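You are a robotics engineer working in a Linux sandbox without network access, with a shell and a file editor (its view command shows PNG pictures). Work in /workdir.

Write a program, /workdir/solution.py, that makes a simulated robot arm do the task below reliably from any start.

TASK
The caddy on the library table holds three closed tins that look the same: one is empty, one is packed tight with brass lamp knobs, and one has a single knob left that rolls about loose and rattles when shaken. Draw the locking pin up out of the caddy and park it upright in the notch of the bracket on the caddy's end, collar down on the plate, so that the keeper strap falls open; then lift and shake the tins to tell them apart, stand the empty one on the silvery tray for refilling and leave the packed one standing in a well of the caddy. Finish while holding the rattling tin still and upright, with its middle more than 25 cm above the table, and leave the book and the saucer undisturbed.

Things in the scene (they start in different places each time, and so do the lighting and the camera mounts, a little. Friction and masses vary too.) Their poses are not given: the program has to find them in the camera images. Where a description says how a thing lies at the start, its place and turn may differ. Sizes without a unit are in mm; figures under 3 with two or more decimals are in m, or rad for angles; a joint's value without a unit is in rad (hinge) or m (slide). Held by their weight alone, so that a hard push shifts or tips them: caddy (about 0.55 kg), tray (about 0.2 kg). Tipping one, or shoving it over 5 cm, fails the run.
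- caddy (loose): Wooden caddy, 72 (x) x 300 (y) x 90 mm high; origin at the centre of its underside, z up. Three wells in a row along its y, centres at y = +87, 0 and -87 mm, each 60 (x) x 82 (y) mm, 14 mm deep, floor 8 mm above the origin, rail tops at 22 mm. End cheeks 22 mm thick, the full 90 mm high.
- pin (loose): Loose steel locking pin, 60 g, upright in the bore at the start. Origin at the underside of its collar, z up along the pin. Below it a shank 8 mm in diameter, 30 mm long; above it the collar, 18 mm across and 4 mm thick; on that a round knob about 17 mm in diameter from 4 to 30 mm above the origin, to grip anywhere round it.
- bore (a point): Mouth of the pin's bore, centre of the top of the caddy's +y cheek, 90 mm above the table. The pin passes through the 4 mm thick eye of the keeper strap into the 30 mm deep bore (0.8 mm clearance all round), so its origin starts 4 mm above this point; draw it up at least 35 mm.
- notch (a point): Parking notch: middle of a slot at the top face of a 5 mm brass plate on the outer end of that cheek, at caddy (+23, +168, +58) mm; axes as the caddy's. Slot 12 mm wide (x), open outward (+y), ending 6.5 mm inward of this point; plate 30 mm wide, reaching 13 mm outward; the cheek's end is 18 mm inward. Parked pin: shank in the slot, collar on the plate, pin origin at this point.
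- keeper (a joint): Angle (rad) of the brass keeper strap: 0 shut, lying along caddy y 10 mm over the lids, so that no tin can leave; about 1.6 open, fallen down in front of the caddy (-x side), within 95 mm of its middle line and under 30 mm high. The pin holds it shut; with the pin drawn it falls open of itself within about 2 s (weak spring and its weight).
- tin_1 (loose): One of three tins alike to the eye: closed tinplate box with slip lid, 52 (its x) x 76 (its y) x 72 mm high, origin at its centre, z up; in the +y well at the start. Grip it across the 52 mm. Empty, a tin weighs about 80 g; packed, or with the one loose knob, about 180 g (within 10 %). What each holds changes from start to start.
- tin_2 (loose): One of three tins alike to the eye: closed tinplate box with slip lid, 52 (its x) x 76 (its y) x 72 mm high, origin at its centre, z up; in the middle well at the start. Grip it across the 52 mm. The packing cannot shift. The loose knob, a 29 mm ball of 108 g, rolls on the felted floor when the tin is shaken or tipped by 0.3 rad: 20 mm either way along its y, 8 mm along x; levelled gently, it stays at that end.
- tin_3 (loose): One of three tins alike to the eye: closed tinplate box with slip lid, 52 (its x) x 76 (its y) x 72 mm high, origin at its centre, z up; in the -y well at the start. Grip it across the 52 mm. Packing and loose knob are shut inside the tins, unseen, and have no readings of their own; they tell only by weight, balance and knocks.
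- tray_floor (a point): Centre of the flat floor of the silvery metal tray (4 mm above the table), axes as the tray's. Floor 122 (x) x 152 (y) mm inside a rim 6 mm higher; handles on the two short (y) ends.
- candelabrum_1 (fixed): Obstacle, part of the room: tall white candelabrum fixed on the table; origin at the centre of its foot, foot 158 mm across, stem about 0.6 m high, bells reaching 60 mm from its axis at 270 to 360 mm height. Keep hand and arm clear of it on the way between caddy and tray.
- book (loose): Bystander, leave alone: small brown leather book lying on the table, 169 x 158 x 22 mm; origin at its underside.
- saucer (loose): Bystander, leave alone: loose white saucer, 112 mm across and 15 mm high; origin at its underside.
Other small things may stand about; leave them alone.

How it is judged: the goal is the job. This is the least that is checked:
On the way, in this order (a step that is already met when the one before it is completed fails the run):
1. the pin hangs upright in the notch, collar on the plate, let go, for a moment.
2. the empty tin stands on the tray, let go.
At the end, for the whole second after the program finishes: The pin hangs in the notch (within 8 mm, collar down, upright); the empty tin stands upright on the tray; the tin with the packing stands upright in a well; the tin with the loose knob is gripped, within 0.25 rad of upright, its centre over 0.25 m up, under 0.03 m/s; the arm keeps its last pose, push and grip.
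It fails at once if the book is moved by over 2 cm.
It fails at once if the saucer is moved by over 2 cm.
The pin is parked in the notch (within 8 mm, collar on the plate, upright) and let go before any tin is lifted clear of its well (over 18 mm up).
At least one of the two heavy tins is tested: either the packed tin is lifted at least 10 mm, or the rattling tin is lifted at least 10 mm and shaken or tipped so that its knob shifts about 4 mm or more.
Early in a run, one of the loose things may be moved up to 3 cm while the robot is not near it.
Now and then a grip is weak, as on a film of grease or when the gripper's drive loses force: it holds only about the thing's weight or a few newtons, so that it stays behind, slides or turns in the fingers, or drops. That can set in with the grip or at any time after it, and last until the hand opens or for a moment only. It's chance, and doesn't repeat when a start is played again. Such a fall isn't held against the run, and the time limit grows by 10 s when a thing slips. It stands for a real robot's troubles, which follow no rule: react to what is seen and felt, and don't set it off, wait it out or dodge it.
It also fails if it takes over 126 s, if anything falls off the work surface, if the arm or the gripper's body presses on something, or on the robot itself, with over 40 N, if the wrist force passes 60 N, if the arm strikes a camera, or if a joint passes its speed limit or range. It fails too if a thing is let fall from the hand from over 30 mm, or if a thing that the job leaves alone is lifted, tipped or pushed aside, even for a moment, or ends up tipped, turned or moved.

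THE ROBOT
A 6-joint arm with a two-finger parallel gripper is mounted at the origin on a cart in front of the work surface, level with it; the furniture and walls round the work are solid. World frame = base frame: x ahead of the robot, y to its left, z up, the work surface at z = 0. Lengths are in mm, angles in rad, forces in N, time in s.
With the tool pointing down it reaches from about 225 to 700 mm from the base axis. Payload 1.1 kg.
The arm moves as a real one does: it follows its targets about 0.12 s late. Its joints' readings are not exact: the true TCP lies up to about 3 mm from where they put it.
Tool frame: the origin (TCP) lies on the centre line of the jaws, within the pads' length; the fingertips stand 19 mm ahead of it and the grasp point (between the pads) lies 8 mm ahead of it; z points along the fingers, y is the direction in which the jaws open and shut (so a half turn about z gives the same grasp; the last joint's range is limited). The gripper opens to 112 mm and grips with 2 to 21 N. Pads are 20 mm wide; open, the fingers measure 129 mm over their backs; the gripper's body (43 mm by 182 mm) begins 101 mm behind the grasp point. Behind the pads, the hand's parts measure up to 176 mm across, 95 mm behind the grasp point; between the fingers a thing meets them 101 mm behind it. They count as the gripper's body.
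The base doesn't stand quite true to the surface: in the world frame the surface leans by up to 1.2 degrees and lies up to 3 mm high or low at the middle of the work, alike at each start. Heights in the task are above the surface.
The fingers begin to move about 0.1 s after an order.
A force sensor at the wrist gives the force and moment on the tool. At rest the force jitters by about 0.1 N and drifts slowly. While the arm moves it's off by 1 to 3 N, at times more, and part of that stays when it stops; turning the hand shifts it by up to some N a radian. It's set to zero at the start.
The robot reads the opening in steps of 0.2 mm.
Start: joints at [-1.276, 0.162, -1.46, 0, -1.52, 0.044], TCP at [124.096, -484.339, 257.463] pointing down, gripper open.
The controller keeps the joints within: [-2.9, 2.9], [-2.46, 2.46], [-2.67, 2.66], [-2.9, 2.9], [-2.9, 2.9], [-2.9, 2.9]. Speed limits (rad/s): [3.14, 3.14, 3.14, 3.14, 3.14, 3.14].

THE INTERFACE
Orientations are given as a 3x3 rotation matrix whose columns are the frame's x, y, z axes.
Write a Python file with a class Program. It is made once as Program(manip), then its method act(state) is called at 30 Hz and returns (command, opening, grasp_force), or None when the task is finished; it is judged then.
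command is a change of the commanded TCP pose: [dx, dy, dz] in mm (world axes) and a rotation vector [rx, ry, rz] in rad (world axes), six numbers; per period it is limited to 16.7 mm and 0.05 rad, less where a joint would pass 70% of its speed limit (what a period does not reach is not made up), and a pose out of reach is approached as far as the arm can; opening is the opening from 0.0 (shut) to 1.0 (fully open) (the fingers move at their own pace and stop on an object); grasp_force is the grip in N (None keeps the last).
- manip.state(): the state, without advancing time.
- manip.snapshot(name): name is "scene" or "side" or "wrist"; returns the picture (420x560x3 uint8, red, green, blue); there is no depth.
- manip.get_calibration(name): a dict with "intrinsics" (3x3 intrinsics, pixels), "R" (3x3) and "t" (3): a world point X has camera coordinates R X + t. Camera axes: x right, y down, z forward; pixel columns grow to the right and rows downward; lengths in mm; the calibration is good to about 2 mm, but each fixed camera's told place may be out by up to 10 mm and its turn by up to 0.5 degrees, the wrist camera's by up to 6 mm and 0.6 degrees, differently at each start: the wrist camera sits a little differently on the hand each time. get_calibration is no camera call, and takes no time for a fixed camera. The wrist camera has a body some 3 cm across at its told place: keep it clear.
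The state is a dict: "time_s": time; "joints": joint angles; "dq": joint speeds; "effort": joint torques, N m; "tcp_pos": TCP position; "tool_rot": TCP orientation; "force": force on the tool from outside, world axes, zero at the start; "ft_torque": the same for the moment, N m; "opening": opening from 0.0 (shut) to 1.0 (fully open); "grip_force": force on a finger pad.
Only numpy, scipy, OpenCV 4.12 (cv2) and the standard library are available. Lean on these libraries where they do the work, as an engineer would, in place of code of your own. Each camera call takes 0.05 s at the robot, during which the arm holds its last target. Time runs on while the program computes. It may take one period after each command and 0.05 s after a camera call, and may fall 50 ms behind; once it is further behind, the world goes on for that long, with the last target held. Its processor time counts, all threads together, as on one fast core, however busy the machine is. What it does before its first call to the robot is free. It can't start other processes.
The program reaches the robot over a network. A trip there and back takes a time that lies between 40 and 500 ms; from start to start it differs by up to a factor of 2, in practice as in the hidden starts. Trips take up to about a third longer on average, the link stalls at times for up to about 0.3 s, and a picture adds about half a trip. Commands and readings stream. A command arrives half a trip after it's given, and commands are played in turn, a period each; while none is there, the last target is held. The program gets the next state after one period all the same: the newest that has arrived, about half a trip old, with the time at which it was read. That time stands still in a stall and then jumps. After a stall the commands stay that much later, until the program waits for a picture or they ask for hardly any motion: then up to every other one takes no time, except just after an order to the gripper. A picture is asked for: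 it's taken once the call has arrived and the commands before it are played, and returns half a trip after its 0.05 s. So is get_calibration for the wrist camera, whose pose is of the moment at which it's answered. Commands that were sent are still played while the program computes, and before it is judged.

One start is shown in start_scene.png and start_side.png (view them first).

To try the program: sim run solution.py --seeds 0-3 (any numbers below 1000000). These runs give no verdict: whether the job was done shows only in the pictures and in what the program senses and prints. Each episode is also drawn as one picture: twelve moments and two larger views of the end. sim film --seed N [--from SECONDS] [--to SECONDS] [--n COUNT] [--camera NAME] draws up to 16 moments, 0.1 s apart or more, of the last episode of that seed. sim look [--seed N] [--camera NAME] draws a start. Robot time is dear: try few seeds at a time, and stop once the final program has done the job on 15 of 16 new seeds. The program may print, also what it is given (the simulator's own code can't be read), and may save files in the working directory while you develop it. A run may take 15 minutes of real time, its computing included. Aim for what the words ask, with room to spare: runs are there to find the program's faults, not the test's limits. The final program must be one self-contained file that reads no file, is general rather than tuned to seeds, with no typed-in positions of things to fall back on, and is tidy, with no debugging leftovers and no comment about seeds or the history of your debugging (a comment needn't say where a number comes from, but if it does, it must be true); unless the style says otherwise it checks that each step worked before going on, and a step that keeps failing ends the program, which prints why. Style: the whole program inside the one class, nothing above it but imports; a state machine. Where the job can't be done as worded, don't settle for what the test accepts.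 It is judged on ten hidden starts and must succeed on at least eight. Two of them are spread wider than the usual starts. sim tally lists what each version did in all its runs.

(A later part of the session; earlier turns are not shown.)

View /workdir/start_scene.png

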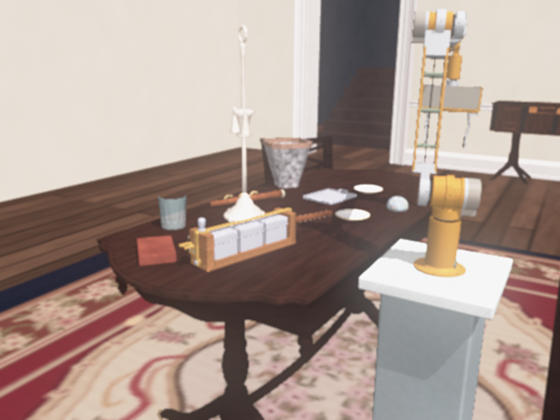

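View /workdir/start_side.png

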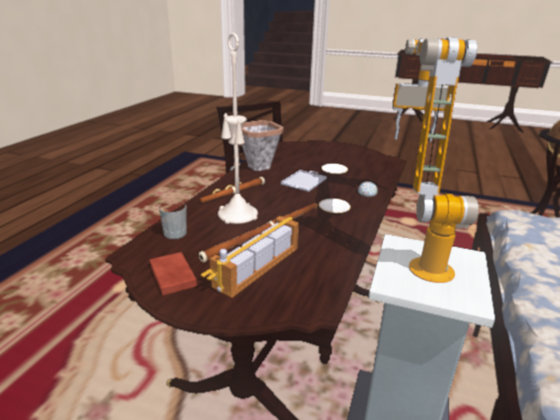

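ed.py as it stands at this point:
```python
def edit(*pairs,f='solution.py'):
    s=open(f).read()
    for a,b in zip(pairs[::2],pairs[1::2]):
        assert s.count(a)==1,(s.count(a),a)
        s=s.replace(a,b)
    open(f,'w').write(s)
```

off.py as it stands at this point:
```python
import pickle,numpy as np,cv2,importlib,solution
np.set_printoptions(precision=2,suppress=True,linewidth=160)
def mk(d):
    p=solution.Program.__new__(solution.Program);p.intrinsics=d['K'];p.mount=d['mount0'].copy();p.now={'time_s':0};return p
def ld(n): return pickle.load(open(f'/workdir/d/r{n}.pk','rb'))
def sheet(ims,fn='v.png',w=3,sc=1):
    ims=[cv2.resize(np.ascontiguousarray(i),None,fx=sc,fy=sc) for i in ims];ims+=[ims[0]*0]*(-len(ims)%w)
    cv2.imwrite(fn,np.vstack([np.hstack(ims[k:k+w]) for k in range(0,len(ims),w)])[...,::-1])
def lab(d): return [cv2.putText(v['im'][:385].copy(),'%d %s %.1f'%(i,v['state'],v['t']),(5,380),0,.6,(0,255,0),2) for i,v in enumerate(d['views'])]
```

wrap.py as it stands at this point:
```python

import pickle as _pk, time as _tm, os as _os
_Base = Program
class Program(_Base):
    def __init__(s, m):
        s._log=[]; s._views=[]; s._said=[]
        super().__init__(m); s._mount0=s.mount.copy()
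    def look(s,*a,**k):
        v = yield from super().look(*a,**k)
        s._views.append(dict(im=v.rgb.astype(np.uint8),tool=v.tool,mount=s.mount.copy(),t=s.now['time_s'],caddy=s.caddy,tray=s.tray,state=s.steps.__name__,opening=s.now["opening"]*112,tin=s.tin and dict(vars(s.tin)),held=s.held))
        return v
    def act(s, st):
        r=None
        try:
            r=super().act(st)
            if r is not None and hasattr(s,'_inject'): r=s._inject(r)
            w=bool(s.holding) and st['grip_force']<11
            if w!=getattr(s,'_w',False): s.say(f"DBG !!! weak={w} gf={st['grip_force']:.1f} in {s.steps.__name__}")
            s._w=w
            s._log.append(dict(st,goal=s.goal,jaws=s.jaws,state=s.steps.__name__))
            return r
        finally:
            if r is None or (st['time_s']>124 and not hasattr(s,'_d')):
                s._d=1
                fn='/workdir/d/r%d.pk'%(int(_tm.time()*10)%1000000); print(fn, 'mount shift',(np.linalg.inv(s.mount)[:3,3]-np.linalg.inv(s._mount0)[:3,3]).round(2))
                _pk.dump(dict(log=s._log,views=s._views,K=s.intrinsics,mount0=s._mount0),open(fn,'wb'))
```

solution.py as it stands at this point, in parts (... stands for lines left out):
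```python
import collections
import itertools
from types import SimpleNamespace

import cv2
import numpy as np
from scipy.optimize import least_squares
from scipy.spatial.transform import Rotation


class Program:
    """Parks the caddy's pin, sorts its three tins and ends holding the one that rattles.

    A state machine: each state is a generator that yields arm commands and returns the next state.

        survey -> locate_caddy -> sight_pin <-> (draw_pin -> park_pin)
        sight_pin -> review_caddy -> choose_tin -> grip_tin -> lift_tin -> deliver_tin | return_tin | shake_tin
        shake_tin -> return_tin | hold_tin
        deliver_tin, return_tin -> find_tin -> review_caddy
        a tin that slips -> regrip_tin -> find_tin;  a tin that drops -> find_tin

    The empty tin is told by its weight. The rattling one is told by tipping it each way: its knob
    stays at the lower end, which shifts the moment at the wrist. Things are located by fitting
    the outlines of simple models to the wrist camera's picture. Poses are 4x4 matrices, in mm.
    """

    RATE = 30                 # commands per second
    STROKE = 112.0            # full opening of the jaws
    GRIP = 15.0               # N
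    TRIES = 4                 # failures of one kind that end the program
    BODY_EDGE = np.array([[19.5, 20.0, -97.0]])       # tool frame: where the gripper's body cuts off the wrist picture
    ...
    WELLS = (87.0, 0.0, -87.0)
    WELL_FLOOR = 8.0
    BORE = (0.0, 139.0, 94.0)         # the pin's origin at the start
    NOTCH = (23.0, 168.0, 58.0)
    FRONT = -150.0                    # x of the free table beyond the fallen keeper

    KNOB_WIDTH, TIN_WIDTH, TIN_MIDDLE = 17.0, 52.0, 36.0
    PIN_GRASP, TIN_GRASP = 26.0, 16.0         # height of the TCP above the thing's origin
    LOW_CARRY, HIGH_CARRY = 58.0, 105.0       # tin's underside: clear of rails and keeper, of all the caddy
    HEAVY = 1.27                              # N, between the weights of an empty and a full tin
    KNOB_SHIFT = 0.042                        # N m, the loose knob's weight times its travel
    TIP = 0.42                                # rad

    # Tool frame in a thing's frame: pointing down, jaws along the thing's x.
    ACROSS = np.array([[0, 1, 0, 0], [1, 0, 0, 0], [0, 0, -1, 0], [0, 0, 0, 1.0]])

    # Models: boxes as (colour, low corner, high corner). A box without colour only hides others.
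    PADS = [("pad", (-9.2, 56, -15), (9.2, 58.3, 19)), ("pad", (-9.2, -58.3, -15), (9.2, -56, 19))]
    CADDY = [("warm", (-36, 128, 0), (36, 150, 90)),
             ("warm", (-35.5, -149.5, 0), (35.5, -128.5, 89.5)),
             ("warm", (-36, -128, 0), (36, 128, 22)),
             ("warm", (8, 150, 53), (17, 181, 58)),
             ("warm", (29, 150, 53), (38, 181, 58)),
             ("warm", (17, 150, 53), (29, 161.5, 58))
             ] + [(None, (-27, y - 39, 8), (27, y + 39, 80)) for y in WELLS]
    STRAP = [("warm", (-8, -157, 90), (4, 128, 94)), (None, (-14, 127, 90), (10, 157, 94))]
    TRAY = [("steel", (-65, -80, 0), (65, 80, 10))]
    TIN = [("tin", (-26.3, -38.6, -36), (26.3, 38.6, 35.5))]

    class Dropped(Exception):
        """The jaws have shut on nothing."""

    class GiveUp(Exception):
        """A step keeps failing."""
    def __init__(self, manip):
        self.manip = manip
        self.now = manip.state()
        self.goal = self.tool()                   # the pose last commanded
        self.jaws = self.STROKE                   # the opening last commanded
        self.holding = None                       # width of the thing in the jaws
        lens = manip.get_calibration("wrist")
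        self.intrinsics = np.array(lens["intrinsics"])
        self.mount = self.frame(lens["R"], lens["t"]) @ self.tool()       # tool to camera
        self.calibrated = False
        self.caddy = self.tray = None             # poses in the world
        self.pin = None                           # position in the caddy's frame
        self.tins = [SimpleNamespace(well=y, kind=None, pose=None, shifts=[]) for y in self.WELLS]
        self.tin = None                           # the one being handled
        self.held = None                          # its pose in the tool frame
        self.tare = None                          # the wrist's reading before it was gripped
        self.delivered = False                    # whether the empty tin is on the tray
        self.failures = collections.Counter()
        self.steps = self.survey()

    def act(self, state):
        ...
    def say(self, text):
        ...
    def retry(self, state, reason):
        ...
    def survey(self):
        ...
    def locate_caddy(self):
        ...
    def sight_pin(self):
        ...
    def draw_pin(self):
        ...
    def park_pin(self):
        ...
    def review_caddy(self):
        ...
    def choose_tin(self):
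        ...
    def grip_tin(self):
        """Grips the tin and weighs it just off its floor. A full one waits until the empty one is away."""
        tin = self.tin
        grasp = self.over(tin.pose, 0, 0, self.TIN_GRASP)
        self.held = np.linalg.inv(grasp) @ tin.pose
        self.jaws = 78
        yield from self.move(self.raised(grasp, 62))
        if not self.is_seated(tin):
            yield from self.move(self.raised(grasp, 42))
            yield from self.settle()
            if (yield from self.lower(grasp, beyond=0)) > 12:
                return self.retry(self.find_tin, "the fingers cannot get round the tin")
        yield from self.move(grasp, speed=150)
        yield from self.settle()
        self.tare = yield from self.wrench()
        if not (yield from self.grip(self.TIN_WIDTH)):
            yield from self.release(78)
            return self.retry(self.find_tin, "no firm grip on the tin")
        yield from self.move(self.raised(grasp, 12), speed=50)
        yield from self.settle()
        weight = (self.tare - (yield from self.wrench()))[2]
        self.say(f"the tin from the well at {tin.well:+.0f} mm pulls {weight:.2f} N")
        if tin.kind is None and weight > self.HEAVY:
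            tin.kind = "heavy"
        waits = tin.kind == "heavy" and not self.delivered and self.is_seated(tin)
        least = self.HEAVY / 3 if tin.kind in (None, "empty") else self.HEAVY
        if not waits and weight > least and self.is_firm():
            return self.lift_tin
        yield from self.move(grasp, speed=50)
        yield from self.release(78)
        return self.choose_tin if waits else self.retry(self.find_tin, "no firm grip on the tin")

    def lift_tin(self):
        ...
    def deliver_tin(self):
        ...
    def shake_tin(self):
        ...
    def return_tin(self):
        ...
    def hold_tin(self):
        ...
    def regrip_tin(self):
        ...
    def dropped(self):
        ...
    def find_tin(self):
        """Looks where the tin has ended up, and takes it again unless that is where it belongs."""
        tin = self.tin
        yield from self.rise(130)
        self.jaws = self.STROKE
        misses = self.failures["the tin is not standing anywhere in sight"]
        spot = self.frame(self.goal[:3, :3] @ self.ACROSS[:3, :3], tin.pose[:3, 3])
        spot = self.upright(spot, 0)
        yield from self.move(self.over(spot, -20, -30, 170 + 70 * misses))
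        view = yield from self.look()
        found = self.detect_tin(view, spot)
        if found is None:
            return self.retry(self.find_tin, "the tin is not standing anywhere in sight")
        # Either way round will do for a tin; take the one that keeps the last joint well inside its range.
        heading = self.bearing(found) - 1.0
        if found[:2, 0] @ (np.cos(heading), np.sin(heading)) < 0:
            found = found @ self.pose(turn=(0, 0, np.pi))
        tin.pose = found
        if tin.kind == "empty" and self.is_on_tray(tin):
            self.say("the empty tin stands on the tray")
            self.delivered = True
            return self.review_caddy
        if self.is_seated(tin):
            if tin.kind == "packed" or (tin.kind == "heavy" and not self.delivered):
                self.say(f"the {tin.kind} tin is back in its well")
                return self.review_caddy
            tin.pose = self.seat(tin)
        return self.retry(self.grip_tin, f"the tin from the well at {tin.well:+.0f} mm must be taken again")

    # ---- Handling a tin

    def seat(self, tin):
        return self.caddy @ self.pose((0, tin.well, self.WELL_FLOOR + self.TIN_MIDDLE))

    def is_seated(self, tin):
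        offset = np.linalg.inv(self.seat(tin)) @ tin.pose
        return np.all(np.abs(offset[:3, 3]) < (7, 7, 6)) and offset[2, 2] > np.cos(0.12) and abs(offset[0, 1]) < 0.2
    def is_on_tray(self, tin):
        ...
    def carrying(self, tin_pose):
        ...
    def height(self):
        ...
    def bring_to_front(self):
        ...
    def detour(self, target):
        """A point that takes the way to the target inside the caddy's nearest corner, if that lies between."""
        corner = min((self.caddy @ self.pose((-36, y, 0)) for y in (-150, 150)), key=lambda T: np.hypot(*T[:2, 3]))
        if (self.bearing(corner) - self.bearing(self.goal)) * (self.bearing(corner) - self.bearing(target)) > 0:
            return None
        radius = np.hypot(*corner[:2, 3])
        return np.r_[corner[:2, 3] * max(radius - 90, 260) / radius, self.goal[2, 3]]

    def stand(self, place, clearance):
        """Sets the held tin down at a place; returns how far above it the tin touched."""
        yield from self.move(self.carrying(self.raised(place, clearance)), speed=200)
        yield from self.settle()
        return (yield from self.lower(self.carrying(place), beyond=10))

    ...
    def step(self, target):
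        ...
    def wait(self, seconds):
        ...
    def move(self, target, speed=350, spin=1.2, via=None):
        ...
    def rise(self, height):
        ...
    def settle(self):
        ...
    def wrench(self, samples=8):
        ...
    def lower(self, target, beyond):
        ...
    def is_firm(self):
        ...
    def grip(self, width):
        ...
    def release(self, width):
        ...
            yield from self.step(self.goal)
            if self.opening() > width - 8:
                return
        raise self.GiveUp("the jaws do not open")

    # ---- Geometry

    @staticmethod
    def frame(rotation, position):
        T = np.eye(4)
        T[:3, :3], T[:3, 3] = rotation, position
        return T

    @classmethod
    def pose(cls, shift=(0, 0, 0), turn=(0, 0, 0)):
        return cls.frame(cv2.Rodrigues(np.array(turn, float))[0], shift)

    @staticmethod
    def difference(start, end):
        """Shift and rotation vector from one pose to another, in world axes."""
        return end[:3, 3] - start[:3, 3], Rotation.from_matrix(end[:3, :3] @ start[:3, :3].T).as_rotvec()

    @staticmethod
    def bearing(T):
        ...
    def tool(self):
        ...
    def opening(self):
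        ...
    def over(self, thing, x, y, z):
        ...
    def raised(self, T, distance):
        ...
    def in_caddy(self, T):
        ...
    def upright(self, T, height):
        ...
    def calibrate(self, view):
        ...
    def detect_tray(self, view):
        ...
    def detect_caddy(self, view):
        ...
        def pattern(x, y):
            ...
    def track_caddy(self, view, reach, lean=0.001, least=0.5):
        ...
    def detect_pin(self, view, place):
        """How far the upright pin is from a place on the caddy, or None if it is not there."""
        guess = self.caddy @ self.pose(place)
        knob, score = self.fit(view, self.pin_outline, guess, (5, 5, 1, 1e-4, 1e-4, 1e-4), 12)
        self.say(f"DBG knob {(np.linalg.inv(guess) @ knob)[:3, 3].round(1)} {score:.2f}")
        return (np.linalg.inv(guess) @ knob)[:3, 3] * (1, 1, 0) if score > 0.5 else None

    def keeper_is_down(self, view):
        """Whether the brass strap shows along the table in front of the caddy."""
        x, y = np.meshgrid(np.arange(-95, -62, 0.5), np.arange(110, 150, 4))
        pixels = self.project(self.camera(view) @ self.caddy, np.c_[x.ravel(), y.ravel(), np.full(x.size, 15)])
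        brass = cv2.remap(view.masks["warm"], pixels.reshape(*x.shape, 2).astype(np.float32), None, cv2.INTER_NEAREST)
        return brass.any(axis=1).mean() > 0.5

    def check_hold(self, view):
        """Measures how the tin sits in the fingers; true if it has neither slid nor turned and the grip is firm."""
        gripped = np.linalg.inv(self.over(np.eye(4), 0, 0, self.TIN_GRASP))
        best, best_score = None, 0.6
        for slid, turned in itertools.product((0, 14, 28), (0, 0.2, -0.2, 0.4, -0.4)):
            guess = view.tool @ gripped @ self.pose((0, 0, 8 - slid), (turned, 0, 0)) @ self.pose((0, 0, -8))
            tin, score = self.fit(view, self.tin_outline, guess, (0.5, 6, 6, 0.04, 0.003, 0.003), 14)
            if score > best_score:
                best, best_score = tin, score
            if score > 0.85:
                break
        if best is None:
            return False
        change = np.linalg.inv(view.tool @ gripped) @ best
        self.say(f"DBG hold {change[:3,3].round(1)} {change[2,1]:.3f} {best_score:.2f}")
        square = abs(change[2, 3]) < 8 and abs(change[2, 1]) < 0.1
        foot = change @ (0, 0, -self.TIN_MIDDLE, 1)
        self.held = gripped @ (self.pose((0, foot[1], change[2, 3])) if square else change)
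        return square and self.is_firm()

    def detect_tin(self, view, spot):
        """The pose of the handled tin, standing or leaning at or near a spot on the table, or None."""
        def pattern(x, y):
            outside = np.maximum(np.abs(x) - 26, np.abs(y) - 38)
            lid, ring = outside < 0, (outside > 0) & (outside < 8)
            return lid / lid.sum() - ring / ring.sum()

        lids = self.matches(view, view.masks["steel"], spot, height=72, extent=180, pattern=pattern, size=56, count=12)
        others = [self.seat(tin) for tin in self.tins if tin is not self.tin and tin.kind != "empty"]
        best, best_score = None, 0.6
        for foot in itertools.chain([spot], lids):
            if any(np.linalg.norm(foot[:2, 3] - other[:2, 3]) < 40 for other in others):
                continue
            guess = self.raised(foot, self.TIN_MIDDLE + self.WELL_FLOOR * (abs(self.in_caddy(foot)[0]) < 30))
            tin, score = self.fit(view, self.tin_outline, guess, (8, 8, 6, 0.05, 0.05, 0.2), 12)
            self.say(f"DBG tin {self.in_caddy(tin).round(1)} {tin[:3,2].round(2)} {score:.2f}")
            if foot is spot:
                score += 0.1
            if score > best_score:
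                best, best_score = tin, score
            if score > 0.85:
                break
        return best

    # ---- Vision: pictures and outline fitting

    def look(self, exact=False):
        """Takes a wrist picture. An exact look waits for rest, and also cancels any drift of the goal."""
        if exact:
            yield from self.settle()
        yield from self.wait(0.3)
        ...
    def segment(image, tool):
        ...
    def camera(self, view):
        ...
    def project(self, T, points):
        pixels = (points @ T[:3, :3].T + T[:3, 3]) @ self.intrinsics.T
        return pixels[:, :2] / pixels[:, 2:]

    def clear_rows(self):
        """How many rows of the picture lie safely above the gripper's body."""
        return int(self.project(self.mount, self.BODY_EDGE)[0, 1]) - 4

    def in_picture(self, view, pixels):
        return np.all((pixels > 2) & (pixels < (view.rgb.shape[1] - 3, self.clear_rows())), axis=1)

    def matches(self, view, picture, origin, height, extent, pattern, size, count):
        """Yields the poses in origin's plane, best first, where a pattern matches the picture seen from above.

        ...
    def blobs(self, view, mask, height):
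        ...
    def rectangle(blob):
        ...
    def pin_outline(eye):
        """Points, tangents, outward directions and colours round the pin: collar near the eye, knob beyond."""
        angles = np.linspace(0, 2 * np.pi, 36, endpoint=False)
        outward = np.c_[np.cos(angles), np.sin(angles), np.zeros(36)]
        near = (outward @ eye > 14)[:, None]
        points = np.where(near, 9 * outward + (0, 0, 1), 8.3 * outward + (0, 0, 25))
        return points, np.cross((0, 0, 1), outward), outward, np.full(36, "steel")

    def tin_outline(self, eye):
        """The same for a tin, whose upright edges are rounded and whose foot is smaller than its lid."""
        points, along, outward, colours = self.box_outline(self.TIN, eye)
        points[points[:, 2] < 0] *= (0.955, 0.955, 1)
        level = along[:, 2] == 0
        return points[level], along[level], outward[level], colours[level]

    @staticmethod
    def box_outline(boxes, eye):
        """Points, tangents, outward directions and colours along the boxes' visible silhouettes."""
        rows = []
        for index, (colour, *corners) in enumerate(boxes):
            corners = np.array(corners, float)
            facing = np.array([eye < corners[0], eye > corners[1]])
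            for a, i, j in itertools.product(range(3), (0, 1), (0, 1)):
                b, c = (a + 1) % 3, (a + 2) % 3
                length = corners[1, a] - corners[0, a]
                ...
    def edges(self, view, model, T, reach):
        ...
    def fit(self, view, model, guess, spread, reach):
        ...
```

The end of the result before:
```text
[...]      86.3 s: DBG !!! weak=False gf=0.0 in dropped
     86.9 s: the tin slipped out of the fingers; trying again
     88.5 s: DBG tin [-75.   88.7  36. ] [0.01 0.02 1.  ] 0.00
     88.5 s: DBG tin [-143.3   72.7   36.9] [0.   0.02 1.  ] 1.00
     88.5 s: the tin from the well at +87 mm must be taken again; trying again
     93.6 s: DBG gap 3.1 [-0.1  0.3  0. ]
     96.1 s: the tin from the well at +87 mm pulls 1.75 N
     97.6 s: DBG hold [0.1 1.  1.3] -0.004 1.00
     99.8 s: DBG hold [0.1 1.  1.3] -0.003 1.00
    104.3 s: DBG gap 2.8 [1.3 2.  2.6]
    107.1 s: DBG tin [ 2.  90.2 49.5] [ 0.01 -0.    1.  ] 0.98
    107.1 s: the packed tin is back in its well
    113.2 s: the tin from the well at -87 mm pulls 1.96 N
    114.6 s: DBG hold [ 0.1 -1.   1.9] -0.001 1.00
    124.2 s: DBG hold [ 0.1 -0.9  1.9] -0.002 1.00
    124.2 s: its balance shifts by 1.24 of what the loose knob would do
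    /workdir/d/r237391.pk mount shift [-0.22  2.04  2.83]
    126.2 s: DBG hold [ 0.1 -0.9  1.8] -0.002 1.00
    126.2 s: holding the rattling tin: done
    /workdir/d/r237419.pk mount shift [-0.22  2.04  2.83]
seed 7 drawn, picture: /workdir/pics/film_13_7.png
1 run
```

```bash
cd /workdir; sim film --seed 6 --from 124.8 --to 128 --n 12 --camera wrist
```

View /workdir/pics/film_12_6.png

```text
picture: /workdir/pics/part_0_6.png
```

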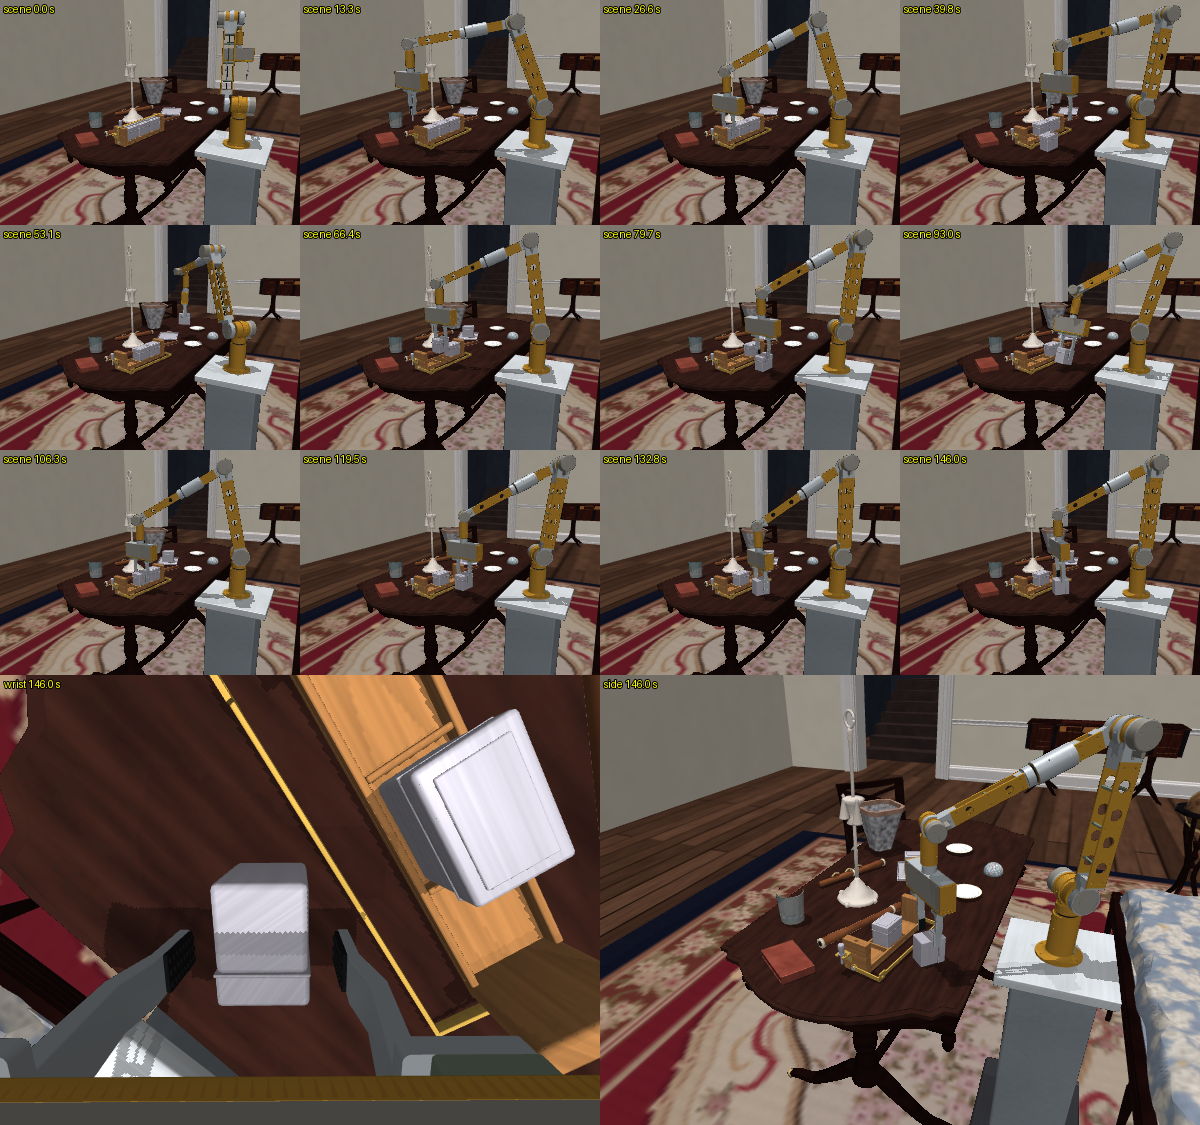

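```bash
cd /workdir; python3 - <<'E'
from ed import edit
s=open('solution.py').read()
a=s.index('    def detect_tin');b=s.index('    # ---- Vision: pictures')
s=s[:a]+'''    def tin_candidates(self, view, spot, width, length, height):
        """Yields places on the table round a spot that show a grey top face of this size, the other tins aside."""
        def pattern(x, y):
            outside = np.maximum(np.abs(x) - width / 2, np.abs(y) - length / 2)
            face, ring = outside < 0, (outside > 0) & (outside < 8)
            return face / face.sum() - ring / ring.sum()

        others = [self.seat(tin) for tin in self.tins if tin is not self.tin and tin.kind != "empty"]
        for foot in self.matches(view, view.masks["steel"], spot, height, extent=180, pattern=pattern, size=64, count=10):
            if all(np.linalg.norm(foot[:2, 3] - other[:2, 3]) > 40 for other in others):
                yield foot

    def detect_standing(self, view, spot):
        """Pose and score of the handled tin if it stands or leans near a spot; the spot itself is favoured."""
        best = None, 0.6
        for foot in itertools.chain([spot], self.tin_candidates(view, spot, 52, 76, 72)):
            guess = self.raised(foot, self.TIN_MIDDLE + self.WELL_FLOOR * (abs(self.in_caddy(foot)[0]) < 30))
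            tin, score = self.fit(view, self.tin_outline, guess, (8, 8, 6, 0.05, 0.05, 0.2), 12)
            self.say(f"DBG tin {self.in_caddy(tin).round(1)} {tin[:3,2].round(2)} {score:.2f}")
            score += 0.1 * (foot is spot)
            if score > best[1] and self.in_caddy(tin)[2] > self.TIN_MIDDLE - 9:
                best = tin, score
            if best[1] > 0.9:
                break
        return best

    def detect_toppled(self, view, spot, least):
        """Pose (x across, y to the lid, z up), width and height of the tin if it lies near a spot, or None."""
        best = None
        for width, height, turns in ((52, 76, (0, 2)), (76, 52, (0, 1, 2, 3))):
            corner = np.array((width - 1, 72, height - 1)) / 2
            model = lambda eye: self.level_outline([("tin", -corner, corner)], eye)
            for foot in self.tin_candidates(view, spot, width, 72, height):
                box, score = self.fit(view, model, self.raised(foot, height / 2), (8, 8, 3, 0.02, 0.02, 0.2), 12)
                if score > least:
                    ways = [box @ self.pose(turn=(0, 0, k * np.pi / 2)) for k in turns]
                    seams = [self.seam(view, way, height) for way in ways]
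                    self.say(f"DBG lying {width} {self.in_caddy(box).round(1)} {score:.2f} {np.round(seams,1)}")
                    if max(seams) > 6:
                        best, least = (ways[np.argmax(seams)], width, height), score
        return best

    def seam(self, view, box, height):
        """Contrast of the thin line that the lid's rim draws across a lying tin, towards its +y end."""
        x, y = np.meshgrid(np.arange(-18, 19, 2), np.arange(6, 32, 0.5))
        profile = self.sample(view, view.rgb[..., 1], box, x, y, height / 2).mean(axis=1)
        return np.abs(profile - median_filter(profile, 15, mode="nearest"))[12:-12].max()

'''+s[b:]
a=s.index('    def keeper_is_down');b=s.index('    def check_hold')
s=s[:a]+'''    def keeper_is_down(self, view):
        """Whether the brass strap shows along the table in front of the caddy."""
        x, y = np.meshgrid(np.arange(-95, -62, 0.5), np.arange(110, 150, 4))
        return self.sample(view, view.masks["warm"], self.caddy, x, y, 15).any(axis=1).mean() > 0.5

'''+s[b:]
a=s.index('    def tin_outline');b=s.index('    @staticmethod\n    def box_outline')
s=s[:a]+'''    def tin_outline(self, eye):
        """The same for a standing tin, whose foot is smaller than its lid."""
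        points, *rest = self.level_outline(self.TIN, eye)
        points[points[:, 2] < 0] *= (0.95, 0.955, 1)
        return points, *rest

    def level_outline(self, boxes, eye):
        """The same for rounded boxes, whose upright edges are no use."""
        outline = self.box_outline(boxes, eye)
        return [part[outline[1][:, 2] == 0] for part in outline]

'''+s[b:]
open('solution.py','w').write(s)
edit('from scipy.optimize','from scipy.ndimage import median_filter\nfrom scipy.optimize',
'(-26.3, -38.6, -36), (26.3, 38.6, 35.5)','(-26.5, -38.6, -36), (26.5, 38.6, 35.5)','(7, 7, 6)','(7, 7, 9)',
'''    def in_picture(self''','''    def sample(self, view, channel, T, x, y, z):
        """A picture's values at a grid of points of a frame."""
        pixels = self.project(self.camera(view) @ T, np.c_[x.ravel(), y.ravel(), np.full(x.size, z)])
        return cv2.remap(channel, pixels.reshape(*x.shape, 2).astype(np.float32), None, cv2.INTER_LINEAR)

    def in_picture(self''',
'''        found = self.detect_tin(view, spot)
        if found is None:
            return self.retry(self.find_tin, "the tin is not standing anywhere in sight")
        # Either way round will do for a tin; take the one that keeps the last joint well inside its range.
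        heading = self.bearing(found) - 1.0
        if found[:2, 0] @ (np.cos(heading), np.sin(heading)) < 0:
            found = found @ self.pose(turn=(0, 0, np.pi))
        tin.pose = found
''','''        found, score = self.detect_standing(view, spot)
        self.toppled = None if score > 0.9 else self.detect_toppled(view, spot, max(score + 0.05, 0.8))
        if self.toppled is not None:
            return self.retry(self.right_tin, "the tin has toppled")
        if found is None:
            return self.retry(self.find_tin, unseen)
        tin.pose = self.handy(found)
''',
'''        misses = self.failures["the tin is not standing anywhere in sight"]
        spot = self.frame(self.goal[:3, :3] @ self.ACROSS[:3, :3], tin.pose[:3, 3])
        spot = self.upright(spot, 0)
        yield from self.move(self.over(spot, -20, -30, 170 + 70 * misses))
''','''        unseen = "the tin is not in sight"
        spot = self.upright(self.frame(self.goal[:3, :3] @ self.ACROSS[:3, :3], tin.pose[:3, 3]), 0)
        yield from self.move(self.over(spot, -20, -30, 170 + 70 * self.failures[unseen]))
''',
'''    # ---- Handling a tin
''','''    def right_tin(self):
        """Grips a lying tin from above and leans the hand so far over that, let go, it rocks onto its foot."""
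        lying, width, height = self.toppled
        box = self.handy(lying)
        lean = self.RIGHTING * np.sign(box[:3, 1] @ lying[:3, 1])
        self.tin.pose = box
        grasp = self.over(box, 0, 0, height / 2 - 16)
        self.held = np.linalg.inv(grasp) @ box
        if not ((yield from self.reach_round(grasp, width)) and (yield from self.grip(width))):
            yield from self.release(width + 26)
            return self.retry(self.find_tin, "no firm grip on the lying tin")
        clear = self.TIN_MIDDLE + (40 if self.in_caddy(box)[0] < -110 else self.HIGH_CARRY)
        yield from self.move(self.raised(grasp, clear - height / 2))
        yield from self.move(self.carrying(self.caddy @ self.pose((self.FRONT, 0, clear))))
        middle = self.TIN_MIDDLE * np.sin(self.RIGHTING) + height / 2 * np.cos(self.RIGHTING)
        self.tin.pose = self.caddy @ self.pose((self.FRONT - 10, 0, middle), (lean, 0, 0))
        yield from self.stand(self.tin.pose, 14, spin=0.8)
        yield from self.release(width + 26)
        yield from self.move(self.raised(self.goal, 80))
        yield from self.move(self.over(self.caddy, self.FRONT, 0, 170), spin=0.8)
        return self.find_tin

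    # ---- Handling a tin

    def handy(self, pose):
        """The pose or its half turn, whichever keeps the last joint further inside its range."""
        heading = self.bearing(pose) - 1.0
        return pose if pose[:2, 0] @ (np.cos(heading), np.sin(heading)) > 0 else pose @ self.pose(turn=(0, 0, np.pi))

    def reach_round(self, grasp, width):
        """Feels the open fingers down round a tin that is out of its place; false if they land on something."""
        self.jaws = width + 22
        yield from self.move(self.raised(grasp, 75))
        yield from self.move(self.raised(grasp, 44))
        yield from self.settle()
        if (yield from self.lower(self.raised(grasp, 10), beyond=0)) > 10:
            return False
        yield from self.move(grasp, speed=60)
        return True
''',
'''        self.jaws = 78
        yield from self.move(self.raised(grasp, 62))
        if not self.is_seated(tin):
            yield from self.move(self.raised(grasp, 42))
            yield from self.settle()
            if (yield from self.lower(grasp, beyond=0)) > 12:
                return self.retry(self.find_tin, "the fingers cannot get round the tin")
        yield from self.move(grasp, speed=150)
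''','''        if self.is_seated(tin):
            self.jaws = 78
            yield from self.move(self.raised(grasp, 62))
            yield from self.move(grasp, speed=150)
        elif not (yield from self.reach_round(grasp, self.TIN_WIDTH)):
            return self.retry(self.find_tin, "the fingers cannot get round the tin")
''',
'def stand(self, place, clearance):','def stand(self, place, clearance, spin=1.2):','clearance)), speed=200)','clearance)), speed=200, spin=spin)',
'''    TIP = 0.42                                # rad
''','''    TIP = 0.42                                # rad, enough to roll the knob
    RIGHTING = 1.15                           # rad, well past a lying tin's point of balance
''',
'''        self.tare = None  ''','''        self.toppled = None                       # its pose, width and height if it lies on a side
        self.tare = None  ''',
'a tin that drops -> find_tin','a tin that drops -> find_tin (-> right_tin)')
s=open('wrap.py').read()
s=s.replace("(st['time_s']>124 and not hasattr(s,'_d'))","st['time_s']>getattr(s,'_d',124)").replace("s._d=1","s._d=st['time_s']+9")
open('wrap.py','w').write(s)
E
# test: skip to quick toppling of one tin, in several ways
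cat > top_inj.py <<'E'

    def lift_tin(s):
        if not s.WAYS:
            s.say('DBG test over'); yield from s.move(s.raised(s.goal,40)); s.check_hold((yield from s.look())); return None
        w=s.WAYS.pop(0); s.failures.clear(); s.tin.kind=s.tin.kind or 'empty'
        yield from s.move(s.raised(s.goal, s.LOW_CARRY - s.height()), speed=120)
        s.check_hold((yield from s.look()))
        yield from s.bring_to_front()
        P=s.caddy@s.pose((-170,0,85),(0,0,w[2]))@s.pose(turn=(w[0],w[1],0))
        yield from s.move(s.carrying(P),spin=.8); yield from s.move(s.raised(s.goal,-22)); yield from s.settle()
        s.tin.pose=P
        yield from s.release(112); yield from s.move(s.raised(s.goal,90)); yield from s.move(s.over(s.caddy,-150,0,170),spin=.8)
        return s.find_tin
    def grip_tin(s):
        s.delivered=True
        return (yield from super().grip_tin())
E
cat solution.py wrap.py top_inj.py > i3.py; echo "    WAYS=[(1.05,0,0.3),(-1.05,0,-0.3)]" >> i3.py; sim run i3.py --seeds 8 | grep -v -e 'DBG pads' -e 'DBG caddy'
```

```text
seed 8: ran (64.85 s, 0.51 s of it while the program computed)
  peaks (forces smoothed over 0.04 s; joint_speed as a share of its limit): {'wrist_N': 6.24, 'joint_speed': 0.51}
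  printed:
      2.1 s: DBG tray 134 167 [ 503.5 -437.    -6.8] 0.13 0.96
     10.1 s: DBG knob [-0. -0.  0.] 0.00
     10.1 s: DBG knob [-2.1  0.7  0.4] 0.94
     19.3 s: DBG gap 0.3 [1.6 1.9 1.8]
     22.4 s: DBG knob [0.8 2.2 0.1] 1.00
     22.4 s: pin parked, keeper open
     27.8 s: the tin from the well at +87 mm pulls 0.86 N
     29.0 s: DBG hold [-0.3 -1.1  0.6] -0.011 1.00
     38.0 s: DBG tin [-162.5    7.    35.3] [0.   0.03 1.  ] 0.27
     38.0 s: DBG tin [-156.2  -38.4   34. ] [-0.    0.04  1.  ] 0.97
     38.0 s: the tin from the well at +87 mm must be taken again; trying again
     42.3 s: DBG gap 2.8 [-0.  -0.1  0. ]
     45.1 s: the tin from the well at +87 mm pulls 0.81 N
     46.4 s: DBG hold [-0.3  1.7  5.1] -0.005 0.94
     54.7 s: DBG tin [-169.5    3.2   34.8] [0.   0.02 1.  ] 0.47
     54.7 s: DBG tin [-162.9   24.2   35.3] [0.01 0.02 1.  ] 1.00
     54.7 s: the tin from the well at +87 mm must be taken again; trying again
     59.4 s: DBG gap 2.1 [-0.  -0.2 -0.3]
     62.2 s: the tin from the well at +87 mm pulls 1.04 N
     62.2 s: DBG test over
     63.3 s: DBG hold [-0.2  0.1  2.5] 0.018 1.00
    /workdir/d/r239257.pk mount shift [0.98 1.61 2.49]
seed 8 drawn, picture: /workdir/pics/film_14_8.png
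1 run
```

```bash
cd /workdir; python3 - <<'E'
from off import *
d=ld(239257);sheet(lab(d)[7:])
E
```

View /workdir/v.png

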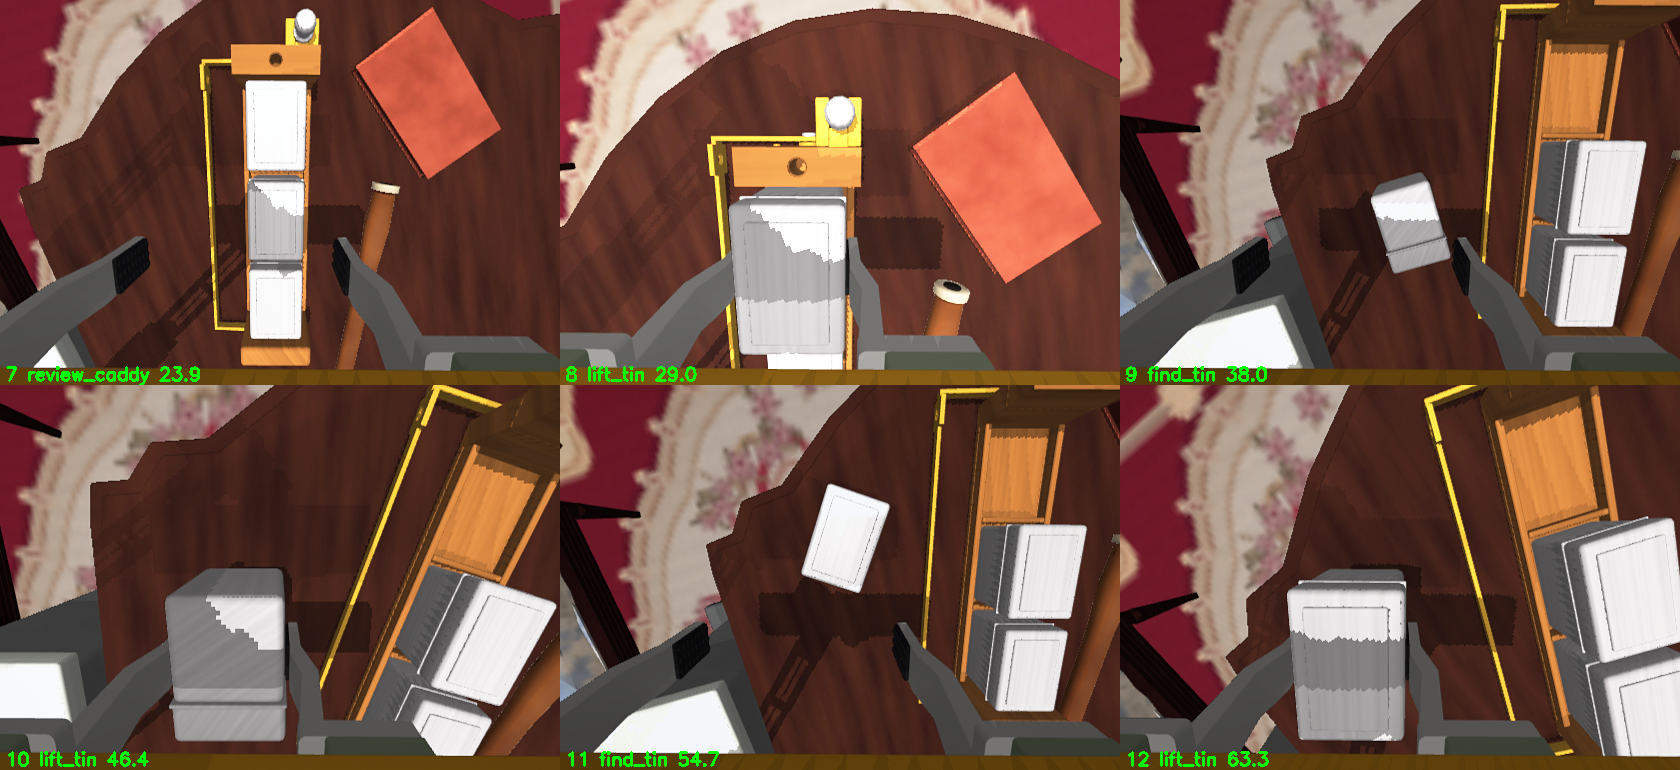

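```bash
cd /workdir; python3 - <<'E'
from ed import edit
edit('''        found, score = self.detect_standing(view, spot)
        self.toppled = None if score > 0.9 else self.detect_toppled(view, spot, max(score + 0.05, 0.8))
''','''        found = self.detect_standing(view, spot)
        as_put = found is not None and np.linalg.norm(found[:3, 3] - tin.pose[:3, 3]) < 14
        self.toppled = None if as_put else self.detect_toppled(view, spot)
''','Pose and score of the handled tin if it stands or leans near a spot; the spot itself is favoured.','The pose of the handled tin if it stands or leans near a spot, or None. The spot itself is favoured.',
'''        best = None, 0.6
        for foot''','''        best, best_score = None, 0.6
        for foot''','score > best[1] and','score > best_score and','best = tin, score\n            if best[1] > 0.9','best, best_score = tin, score\n            if best_score > 0.9',
'def detect_toppled(self, view, spot, least):','def detect_toppled(self, view, spot):',
'''        best = None
        for width''','''        best, best_score = None, 0.8
        for width''','if score > least:\n                    ways','if score > best_score:\n                    ways','best, least = (ways','best, best_score = (ways',
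'''        x, y = np.meshgrid(np.arange(-18, 19, 2), np.arange(6, 32, 0.5))
        profile = self.sample(view, view.rgb[..., 1], box, x, y, height / 2).mean(axis=1)
        return np.abs(profile - median_filter(profile, 15, mode="nearest"))[12:-12].max()''',
'''        x, y = np.meshgrid(np.arange(-20, 21, 2), np.arange(6, 31, 0.5))
        face = self.sample(view, view.rgb[..., 1], box, x, y, height / 2)
        lines = np.abs(face - median_filter(face, (15, 1), mode="nearest"))
        return np.median(lines[12:-12].max(axis=0))''')
E
python3 - <<'E'
from off import *
import time,glob
for f in (239257,235166,237419,231700,231787,231661,231758,229495,229690):
  d=ld(f);p=mk(d);out=[];p.say=lambda s:out.append(s[4:]);p.tins=[];p.tin=None
  for i,v in enumerate(d['views']):
    p.mount=v['mount'];p.caddy=v['caddy'];w=p.segment(v['im'],v['tool']);t=time.time()
    if v['state']=='find_tin': r=p.detect_toppled(w,p.upright(v['tool']@p.ACROSS@p.pose((20,30,0)),0));print(f,i,r and r[1:],out,round(time.time()-t,2));out.clear()
d=ld(239257);v=d['views'][9];p.mount=v['mount'];p.caddy=v['caddy'];w=p.segment(v['im'],v['tool']);r=p.detect_toppled(w,p.upright(v['tool']@p.ACROSS@p.pose((20,30,0)),0))
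x,y=np.meshgrid(np.arange(-20,21,2),np.arange(6,31,1.));print(p.sample(w,w.rgb[...,1],r[0],x,y,38).mean(1).round())
E
```

```text
239257 9 (52, 76) ['lying 52 [-156.3  -37.4   39.8] 0.98 [ 2.4 55. ]'] 0.37
239257 11 None [] 0.35
235166 8 (52, 76) ['lying 52 [  0.  -51.9  43.7] 0.82 [12.   0.6]', 'lying 52 [ 3.8 90.7 47.3] 1.00 [0.3 0.4]', 'lying 52 [ 0.3  6.9 45.7] 0.93 [7.6 0.6]', 'lying 52 [ 0.1 -0.9 44.2] 1.00 [3.2 0.5]', 'lying 52 [  0.  -19.9  43.7] 0.97 [0.5 8.3]'] 0.37
235166 10 None ['lying 52 [-132.1   87.4   40.6] 0.83 [0.5 3.1]'] 0.36
235166 13 None [] 0.4
235166 17 None ['lying 52 [-150.7    1.9   40.4] 0.83 [0.5 3.4]', 'lying 52 [-150.7    1.7   40.5] 0.83 [0.5 2.9]'] 0.4
235166 21 (52, 76) ['lying 52 [  0.1 -87.9  43.4] 1.00 [2.4 0.6]', 'lying 52 [ 0.6 -9.  45.9] 0.98 [0.4 7.5]'] 0.37
237419 8 None ['lying 52 [-125.9 -163.    40.1] 1.00 [0.9 0.8]'] 0.38
237419 11 None [] 0.38
237419 16 (52, 76) ['lying 52 [-142.7   72.6   39.9] 1.00 [1.3 9.1]'] 0.34
237419 19 None ['lying 52 [ 1.8 89.6 50.9] 1.00 [0.8 2.1]'] 0.4
231700 9 None [] 0.33
231700 14 None ['lying 52 [ 1.2 84.7 45.4] 1.00 [0.4 2.2]'] 0.36
231787 9 None [] 0.32
231787 14 None ['lying 52 [ 0.6 90.6 41.6] 0.97 [0.1 0.1]'] 0.39
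231661 9 None [] 0.34
231661 14 None ['lying 52 [ 1.4  5.5 42.9] 0.97 [0.7 0.7]', 'lying 52 [  0.3 -86.7  45.8] 1.00 [0.5 5.2]'] 0.37
231758 9 None [] 0.34
231758 14 None [] 0.37
229495 10 None [] 0.31
229495 17 (52, 76) ['lying 52 [ -0.1 -87.5  44. ] 0.90 [0.5 0.1]', 'lying 52 [  0.  -77.1  45.6] 0.82 [22.  0.]', 'lying 52 [ 0.9 -8.8 46.8] 0.98 [0.8 6. ]'] 0.37
229495 22 (52, 76) ['lying 52 [  1.5 -86.1  47.8] 1.00 [1.  4.3]', 'lying 52 [ 1.4 -1.  45.7] 1.00 [0.5 0.6]', 'lying 52 [  1.5 -86.1  47.7] 1.00 [0.9 4.2]', 'lying 52 [ 1.4 11.5 44.7] 0.88 [8.1 0.7]'] 0.33
229690 9 (52, 76) ['lying 52 [  0.2 -86.7  46.6] 1.00 [0.7 0.6]', 'lying 52 [-0.7 11.7 45. ] 0.94 [8.7 0.6]'] 0.35
229690 12 None [] 0.35
229690 19 None ['lying 52 [-0.  89.2 48.2] 0.82 [0. 0.]', 'lying 52 [-1.3  1.8 48.3] 0.82 [0.6 0.9]', 'lying 52 [-1.3  2.2 48.8] 0.82 [0.6 0.9]'] 0.38
[170. 170. 170. 170. 170. 170. 170. 165. 146. 110. 117. 156. 157. 168. 171. 170. 169. 168. 168. 167. 167. 166. 165. 165. 164.]
```

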